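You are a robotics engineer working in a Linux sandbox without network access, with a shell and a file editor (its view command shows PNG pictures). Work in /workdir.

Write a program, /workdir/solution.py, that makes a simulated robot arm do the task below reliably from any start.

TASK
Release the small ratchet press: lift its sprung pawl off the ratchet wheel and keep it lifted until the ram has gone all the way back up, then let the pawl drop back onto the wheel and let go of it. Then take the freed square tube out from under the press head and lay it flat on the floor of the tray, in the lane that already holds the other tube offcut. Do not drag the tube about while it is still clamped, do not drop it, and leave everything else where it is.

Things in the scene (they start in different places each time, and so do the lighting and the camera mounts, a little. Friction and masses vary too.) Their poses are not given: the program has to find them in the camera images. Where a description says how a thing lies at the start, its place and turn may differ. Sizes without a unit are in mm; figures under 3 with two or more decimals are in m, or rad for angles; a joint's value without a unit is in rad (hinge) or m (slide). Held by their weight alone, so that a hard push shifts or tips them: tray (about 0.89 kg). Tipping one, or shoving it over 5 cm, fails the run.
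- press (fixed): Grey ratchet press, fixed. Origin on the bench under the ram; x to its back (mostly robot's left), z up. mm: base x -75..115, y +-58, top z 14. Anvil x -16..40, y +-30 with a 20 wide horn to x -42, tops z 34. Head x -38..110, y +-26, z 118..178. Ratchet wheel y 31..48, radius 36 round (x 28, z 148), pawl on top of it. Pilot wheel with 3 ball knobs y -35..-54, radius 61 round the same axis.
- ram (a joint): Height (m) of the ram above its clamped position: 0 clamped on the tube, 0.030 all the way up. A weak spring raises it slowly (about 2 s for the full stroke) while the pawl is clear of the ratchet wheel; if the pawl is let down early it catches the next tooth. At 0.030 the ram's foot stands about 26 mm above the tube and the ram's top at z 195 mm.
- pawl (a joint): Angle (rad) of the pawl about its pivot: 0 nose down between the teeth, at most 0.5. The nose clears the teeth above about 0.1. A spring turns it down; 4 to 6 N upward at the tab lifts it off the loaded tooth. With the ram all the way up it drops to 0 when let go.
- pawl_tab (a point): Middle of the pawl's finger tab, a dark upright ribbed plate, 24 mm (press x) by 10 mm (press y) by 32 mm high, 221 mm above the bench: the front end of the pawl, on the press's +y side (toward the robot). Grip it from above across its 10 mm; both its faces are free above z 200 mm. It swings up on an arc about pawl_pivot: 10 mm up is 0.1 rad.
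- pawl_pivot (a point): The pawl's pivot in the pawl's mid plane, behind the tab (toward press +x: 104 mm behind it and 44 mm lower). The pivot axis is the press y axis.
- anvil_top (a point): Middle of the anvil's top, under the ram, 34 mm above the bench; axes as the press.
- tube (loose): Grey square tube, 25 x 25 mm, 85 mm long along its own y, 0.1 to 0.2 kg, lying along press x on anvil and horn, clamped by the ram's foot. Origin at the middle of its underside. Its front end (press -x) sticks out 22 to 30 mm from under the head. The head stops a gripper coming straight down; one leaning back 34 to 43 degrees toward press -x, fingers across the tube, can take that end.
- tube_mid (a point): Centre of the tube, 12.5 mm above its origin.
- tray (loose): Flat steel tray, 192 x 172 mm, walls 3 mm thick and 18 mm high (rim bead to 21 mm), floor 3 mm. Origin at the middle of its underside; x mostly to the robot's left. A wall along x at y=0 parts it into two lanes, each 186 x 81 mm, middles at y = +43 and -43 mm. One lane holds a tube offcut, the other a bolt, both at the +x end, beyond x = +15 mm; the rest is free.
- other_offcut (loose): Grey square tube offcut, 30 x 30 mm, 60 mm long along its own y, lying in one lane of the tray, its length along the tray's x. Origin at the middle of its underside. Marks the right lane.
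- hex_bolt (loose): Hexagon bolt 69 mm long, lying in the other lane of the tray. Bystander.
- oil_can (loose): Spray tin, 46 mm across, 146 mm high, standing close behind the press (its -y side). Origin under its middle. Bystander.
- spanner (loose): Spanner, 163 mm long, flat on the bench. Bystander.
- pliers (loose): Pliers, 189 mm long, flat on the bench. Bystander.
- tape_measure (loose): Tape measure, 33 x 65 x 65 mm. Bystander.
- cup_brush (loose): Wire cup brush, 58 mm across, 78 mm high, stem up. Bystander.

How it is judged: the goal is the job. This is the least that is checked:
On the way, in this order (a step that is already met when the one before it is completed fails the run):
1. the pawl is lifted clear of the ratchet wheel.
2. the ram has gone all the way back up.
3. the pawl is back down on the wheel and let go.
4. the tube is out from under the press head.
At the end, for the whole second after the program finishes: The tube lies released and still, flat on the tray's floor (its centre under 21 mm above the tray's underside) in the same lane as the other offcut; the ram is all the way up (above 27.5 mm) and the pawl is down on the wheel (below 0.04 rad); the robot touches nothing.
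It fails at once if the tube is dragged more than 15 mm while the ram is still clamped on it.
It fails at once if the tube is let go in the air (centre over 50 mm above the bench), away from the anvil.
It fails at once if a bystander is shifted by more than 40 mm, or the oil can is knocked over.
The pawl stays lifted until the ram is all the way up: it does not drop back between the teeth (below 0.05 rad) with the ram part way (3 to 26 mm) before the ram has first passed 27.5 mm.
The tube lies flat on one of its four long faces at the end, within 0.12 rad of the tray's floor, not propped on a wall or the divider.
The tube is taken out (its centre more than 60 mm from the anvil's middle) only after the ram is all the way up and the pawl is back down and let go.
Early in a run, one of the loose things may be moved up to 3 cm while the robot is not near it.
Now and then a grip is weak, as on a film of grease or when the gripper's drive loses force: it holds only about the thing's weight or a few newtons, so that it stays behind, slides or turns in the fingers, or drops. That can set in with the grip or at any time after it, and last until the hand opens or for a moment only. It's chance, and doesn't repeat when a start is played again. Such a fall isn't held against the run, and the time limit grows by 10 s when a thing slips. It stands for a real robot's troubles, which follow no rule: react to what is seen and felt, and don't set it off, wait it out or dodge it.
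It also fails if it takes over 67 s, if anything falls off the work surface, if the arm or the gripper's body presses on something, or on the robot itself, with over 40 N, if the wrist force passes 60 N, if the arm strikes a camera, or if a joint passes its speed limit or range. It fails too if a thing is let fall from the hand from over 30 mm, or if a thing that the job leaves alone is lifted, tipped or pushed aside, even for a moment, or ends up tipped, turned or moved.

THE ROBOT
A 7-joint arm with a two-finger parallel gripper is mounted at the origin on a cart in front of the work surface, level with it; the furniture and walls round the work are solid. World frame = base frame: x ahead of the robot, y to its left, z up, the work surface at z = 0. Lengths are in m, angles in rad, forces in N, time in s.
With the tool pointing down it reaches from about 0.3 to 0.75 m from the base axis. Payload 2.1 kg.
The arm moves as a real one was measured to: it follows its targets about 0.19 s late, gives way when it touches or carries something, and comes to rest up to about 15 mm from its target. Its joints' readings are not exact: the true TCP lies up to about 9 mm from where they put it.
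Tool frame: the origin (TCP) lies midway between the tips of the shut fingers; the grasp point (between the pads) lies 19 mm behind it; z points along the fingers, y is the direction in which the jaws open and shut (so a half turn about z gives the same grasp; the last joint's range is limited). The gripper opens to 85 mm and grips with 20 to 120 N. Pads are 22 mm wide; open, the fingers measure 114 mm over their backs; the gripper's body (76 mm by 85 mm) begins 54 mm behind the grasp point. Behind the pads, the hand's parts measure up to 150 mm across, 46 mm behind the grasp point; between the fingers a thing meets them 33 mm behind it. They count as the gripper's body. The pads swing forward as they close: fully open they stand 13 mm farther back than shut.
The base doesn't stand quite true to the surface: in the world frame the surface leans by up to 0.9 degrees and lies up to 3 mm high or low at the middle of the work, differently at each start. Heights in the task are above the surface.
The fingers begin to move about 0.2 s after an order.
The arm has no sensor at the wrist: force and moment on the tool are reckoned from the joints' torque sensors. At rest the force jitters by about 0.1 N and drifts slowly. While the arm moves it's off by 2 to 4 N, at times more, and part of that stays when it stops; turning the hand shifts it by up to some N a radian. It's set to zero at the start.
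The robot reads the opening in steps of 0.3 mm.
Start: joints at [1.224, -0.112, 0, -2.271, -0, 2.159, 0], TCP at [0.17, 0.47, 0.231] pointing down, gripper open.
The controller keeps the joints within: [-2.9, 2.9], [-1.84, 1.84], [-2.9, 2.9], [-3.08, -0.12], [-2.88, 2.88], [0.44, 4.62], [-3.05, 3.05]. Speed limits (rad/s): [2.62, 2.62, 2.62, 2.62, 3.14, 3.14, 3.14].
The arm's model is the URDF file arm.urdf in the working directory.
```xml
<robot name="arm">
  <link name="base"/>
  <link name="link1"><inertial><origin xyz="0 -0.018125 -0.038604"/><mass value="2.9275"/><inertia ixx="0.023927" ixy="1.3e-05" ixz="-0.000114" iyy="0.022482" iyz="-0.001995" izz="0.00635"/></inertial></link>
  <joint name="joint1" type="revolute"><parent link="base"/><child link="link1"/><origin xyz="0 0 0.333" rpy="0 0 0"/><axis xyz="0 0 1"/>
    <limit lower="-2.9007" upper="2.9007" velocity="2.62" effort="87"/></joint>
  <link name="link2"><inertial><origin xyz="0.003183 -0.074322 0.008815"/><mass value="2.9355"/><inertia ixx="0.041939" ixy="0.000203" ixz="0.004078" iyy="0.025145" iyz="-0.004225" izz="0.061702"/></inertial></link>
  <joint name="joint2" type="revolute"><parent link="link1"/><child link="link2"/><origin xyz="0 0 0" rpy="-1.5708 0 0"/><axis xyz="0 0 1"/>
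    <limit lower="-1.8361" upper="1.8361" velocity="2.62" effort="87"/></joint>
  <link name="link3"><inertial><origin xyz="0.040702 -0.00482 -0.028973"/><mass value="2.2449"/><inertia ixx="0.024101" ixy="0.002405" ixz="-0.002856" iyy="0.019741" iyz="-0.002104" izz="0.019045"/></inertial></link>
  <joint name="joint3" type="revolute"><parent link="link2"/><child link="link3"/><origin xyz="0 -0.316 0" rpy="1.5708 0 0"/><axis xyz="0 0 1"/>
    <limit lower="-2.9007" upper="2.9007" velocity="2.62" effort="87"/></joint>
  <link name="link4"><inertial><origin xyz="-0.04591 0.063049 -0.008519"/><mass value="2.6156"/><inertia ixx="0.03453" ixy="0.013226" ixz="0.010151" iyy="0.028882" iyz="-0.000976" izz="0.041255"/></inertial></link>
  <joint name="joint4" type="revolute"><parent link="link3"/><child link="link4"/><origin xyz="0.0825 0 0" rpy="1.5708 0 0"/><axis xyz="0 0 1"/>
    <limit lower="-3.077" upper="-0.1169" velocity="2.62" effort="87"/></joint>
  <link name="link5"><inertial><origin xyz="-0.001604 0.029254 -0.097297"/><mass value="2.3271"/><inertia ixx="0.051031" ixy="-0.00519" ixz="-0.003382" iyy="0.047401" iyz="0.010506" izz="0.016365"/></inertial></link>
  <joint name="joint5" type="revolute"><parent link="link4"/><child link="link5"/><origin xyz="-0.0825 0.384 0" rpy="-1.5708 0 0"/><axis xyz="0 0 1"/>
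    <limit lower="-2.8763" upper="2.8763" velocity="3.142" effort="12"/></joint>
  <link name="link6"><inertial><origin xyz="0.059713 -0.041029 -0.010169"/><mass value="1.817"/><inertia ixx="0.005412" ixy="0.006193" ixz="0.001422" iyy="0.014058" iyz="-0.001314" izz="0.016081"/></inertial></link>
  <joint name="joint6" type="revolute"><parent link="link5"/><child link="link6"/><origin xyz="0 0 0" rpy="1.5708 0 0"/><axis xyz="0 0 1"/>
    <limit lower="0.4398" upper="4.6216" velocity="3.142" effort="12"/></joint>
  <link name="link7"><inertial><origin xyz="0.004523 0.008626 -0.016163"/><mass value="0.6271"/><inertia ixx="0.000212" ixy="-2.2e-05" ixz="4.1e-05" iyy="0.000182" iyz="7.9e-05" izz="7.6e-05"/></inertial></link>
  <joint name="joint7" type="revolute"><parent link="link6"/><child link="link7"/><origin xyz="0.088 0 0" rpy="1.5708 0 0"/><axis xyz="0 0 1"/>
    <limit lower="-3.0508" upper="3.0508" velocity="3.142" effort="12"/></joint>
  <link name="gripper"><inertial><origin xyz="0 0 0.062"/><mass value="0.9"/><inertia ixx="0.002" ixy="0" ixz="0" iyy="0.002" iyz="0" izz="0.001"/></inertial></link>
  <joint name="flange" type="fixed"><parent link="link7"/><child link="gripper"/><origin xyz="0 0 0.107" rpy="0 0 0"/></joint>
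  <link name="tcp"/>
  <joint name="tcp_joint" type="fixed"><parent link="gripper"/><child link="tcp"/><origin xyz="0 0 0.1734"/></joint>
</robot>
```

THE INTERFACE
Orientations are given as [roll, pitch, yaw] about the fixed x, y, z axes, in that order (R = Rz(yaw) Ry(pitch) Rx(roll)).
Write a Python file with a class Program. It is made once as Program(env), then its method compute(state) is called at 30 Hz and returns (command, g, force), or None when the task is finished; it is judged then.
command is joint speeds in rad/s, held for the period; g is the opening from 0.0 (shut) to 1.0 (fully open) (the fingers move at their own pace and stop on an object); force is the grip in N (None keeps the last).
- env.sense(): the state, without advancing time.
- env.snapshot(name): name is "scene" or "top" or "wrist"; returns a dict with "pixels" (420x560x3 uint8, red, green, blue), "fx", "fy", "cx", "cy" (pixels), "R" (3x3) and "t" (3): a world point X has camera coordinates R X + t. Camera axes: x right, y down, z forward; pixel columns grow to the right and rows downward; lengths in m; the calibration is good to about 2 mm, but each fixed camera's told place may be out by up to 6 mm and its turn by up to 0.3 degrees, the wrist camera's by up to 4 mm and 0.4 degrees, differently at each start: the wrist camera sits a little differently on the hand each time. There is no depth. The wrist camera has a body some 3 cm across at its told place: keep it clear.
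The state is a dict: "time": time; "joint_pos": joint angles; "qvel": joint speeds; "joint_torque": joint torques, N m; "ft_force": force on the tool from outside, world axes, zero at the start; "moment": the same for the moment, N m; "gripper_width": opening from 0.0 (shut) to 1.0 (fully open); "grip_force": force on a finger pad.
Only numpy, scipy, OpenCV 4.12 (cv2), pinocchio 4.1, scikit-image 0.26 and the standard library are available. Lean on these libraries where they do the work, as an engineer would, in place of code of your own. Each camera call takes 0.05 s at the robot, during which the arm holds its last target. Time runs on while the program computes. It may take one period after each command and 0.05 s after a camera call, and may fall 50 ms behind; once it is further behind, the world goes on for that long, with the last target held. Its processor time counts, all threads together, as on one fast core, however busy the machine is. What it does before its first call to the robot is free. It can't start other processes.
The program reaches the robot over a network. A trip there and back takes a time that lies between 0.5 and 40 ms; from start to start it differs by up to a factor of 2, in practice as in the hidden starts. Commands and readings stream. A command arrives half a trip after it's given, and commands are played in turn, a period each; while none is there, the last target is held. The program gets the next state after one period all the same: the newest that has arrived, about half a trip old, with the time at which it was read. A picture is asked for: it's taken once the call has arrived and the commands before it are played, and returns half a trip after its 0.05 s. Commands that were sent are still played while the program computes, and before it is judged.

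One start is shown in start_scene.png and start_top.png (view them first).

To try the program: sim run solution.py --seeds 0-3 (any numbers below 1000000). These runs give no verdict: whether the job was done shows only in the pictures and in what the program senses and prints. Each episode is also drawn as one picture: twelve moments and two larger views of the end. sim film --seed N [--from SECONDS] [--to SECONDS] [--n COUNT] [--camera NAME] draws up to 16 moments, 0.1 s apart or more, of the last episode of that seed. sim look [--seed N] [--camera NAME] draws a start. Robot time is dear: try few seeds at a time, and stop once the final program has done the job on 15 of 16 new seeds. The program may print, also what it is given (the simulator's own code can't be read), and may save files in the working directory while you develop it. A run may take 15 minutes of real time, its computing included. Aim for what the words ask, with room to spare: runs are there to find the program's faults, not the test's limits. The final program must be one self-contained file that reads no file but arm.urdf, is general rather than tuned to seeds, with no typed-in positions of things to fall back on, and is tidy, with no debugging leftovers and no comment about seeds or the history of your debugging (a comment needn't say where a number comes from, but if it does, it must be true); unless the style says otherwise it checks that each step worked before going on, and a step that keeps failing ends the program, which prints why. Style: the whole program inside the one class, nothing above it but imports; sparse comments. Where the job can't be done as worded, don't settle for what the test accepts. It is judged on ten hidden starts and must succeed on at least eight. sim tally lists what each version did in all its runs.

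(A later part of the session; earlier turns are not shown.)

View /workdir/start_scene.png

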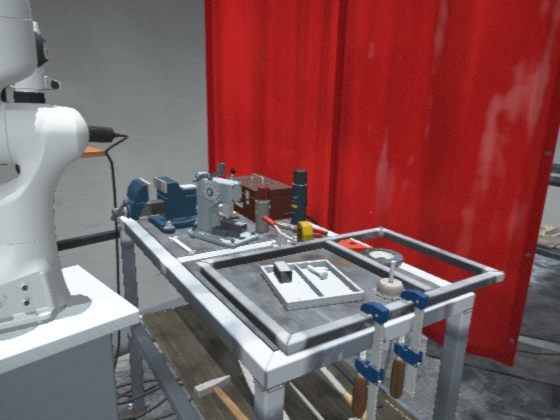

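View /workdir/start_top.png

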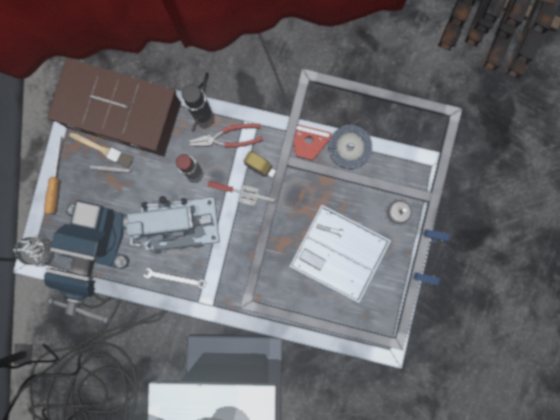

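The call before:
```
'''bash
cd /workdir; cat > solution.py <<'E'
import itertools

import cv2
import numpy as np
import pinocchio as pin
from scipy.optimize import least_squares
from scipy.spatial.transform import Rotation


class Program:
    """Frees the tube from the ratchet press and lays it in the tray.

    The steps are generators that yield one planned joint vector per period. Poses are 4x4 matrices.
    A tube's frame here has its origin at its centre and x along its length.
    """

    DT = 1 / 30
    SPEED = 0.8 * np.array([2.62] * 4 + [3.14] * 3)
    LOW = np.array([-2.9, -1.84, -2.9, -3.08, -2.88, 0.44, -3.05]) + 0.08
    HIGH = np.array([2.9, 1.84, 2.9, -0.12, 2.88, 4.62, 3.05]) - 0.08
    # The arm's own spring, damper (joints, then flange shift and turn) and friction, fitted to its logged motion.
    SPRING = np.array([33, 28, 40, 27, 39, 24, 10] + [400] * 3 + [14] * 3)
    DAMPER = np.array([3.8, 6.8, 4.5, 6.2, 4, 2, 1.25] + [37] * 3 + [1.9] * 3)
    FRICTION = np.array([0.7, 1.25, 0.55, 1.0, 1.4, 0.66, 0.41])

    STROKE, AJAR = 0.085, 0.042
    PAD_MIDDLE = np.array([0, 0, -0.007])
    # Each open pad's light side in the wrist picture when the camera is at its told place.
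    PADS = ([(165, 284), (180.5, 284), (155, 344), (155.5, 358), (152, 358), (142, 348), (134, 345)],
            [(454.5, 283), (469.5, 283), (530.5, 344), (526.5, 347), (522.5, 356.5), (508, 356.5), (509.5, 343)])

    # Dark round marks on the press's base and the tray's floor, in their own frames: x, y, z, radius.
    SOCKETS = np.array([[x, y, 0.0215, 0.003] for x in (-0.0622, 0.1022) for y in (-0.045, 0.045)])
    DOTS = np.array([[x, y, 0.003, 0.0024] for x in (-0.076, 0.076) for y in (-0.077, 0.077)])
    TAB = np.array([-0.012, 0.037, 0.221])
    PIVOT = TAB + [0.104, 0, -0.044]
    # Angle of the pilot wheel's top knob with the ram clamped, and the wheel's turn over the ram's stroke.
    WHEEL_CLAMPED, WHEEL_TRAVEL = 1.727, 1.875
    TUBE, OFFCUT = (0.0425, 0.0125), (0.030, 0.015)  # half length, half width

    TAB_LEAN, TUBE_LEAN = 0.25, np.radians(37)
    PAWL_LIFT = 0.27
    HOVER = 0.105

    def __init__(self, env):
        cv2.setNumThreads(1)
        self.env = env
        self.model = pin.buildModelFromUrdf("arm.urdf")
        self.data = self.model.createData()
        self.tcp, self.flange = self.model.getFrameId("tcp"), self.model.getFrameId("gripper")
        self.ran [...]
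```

View /workdir/m.png

View /workdir/m2.png

```text
[np.float64(0.004), np.float64(0.036), np.float64(0.036), np.float64(0.652), np.float64(0.916), np.float64(1.188), np.float64(1.508), np.float64(1.732), np.float64(1.94), np.float64(1.972), np.float64(1.972), np.float64(1.972), np.float64(1.972), np.float64(1.852), np.float64(1.828), np.float64(1.916), np.float64(-0.052)]
[0.716 0.745 0.776 0.814 0.859 0.888 0.882 0.858 0.832 0.798 0.746 0.671 0.581 0.495 0.469 0.438 0.412 0.393 0.363 0.302]
    locate 6 [5, 4, 3, 1, 0] [0.622 0.772 0.929 0.689 0.938] [4.635 1.106 0.407 4.185 0.956] [ -1.418   1.106  -6.654  -9.872  -3.608 -41.789]
    locate 6 [4, 3, 1, 0] [0.772 0.929 0.689 0.938] [0.716 0.074 0.952 0.331] [ -1.386   2.336  -2.55  -32.232  -9.754 -83.746]
    locate 6 [3, 2, 1, 0] [0.864 0.627 0.823 0.482] [0.067 0.487 0.537 3.485] [  7.221   7.947  19.547   8.604 -12.264 -50.634]
    locate 6 [3, 2, 1] [0.864 0.627 0.823] [0.056 0.217 0.097] [  7.853   6.647  18.032  15.535 -11.354 -51.052]
    locate 6 [4, 3, 2, 1] [0.62  0.525 0.821 0.956] [1.165 2.888 0.104 0.017] [ -7.043  -4.466 -18.785  26.023  29.913 135.848]
    locate 6 [4, 2, 1] [0.62  0.821 0.956] [0.519 0.49  0.147] [ -9.146  -6.21  -16.174  21.96   30.773 135.55 ]
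    locate 6 [5, 2, 1, 0] [0.898 0.527 0.983 0.93 ] [0.524 3.852 0.798 1.056] [  0.857   6.105 -11.539  14.047  25.533  -2.23 ]
    locate 6 [5, 1, 0] [0.898 0.983 0.93 ] [0.26  0.221 0.378] [ -0.784   6.571  -7.264   2.502 -16.172  -1.832]
[-0.023 -0.002  0.046] 0.83931154 0.12536048889160156
    locate 5 [4, 1, 0] [0.935 0.952 0.866] [0.143 0.199 0.409] [  1.199  -0.44    1.559  -3.907 -11.059   2.07 ]
[-0.02  -0.002  0.046] 0.8326408 0.11431074142456055
    press 1.9831365
    locate 7 [6, 5, 4, 2, 1, 0] [0.621 0.967 0.995 0.93  0.928 0.943] [1.774 0.644 0.367 0.347 0.285 0.494] [-12.463  -4.52    9.424 -23.828  -4.433   8.582]
[-0.035  0.004  0.046] 0.6017903
    locate 6 [4, 2, 1, 0] [0.996 0.977 0.937 0.93 ] [0.099 0.113 0.353 0.448] [-10.8    -0.004   3.082  -8.751  -0.866  22.146]
[-0.021  0.003  0.047] 0.6983175
    tray 0.94537026
    tray 0.94537026
    locate 4 [3, 2, 1] [0.92  0.849 0.941] [0.17  0.164 0.093] [-0.294 -0.117  0.852  1.967  9.782  2.222]
[ 0.059 -0.061  0.018] 0.42955944
[0.054 0.045 0.018] 0.7564408
    locate 4 [3, 2, 1] [0.933 0.867 0.908] [0.164 0.153 0.113] [-0.893 -2.199  5.518  2.521  9.54   8.017]
[ 0.051 -0.059  0.018] 0.49142686
[0.053 0.045 0.018] 0.843299
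    locate 4 [3, 2, 1, 0] [0.966 0.967 0.932 0.941] [0.117 0.037 0.162 0.127] [ -8.636  -6.128   2.963 -13.913  10.389  28.352]
[ 0.053 -0.04   0.018] 0.76620847
[0.065 0.064 0.018] 0.55358005
    locate 4 [3, 2, 1, 0] [0.971 0.964 0.936 0.947] [0.027 0.045 0.037 0.059] [-10.438  -5.587   3.867  -7.888   8.328  31.231]
[ 0.052 -0.041  0.018] 0.6834151
[0.071 0.064 0.018] 0.4616297
```

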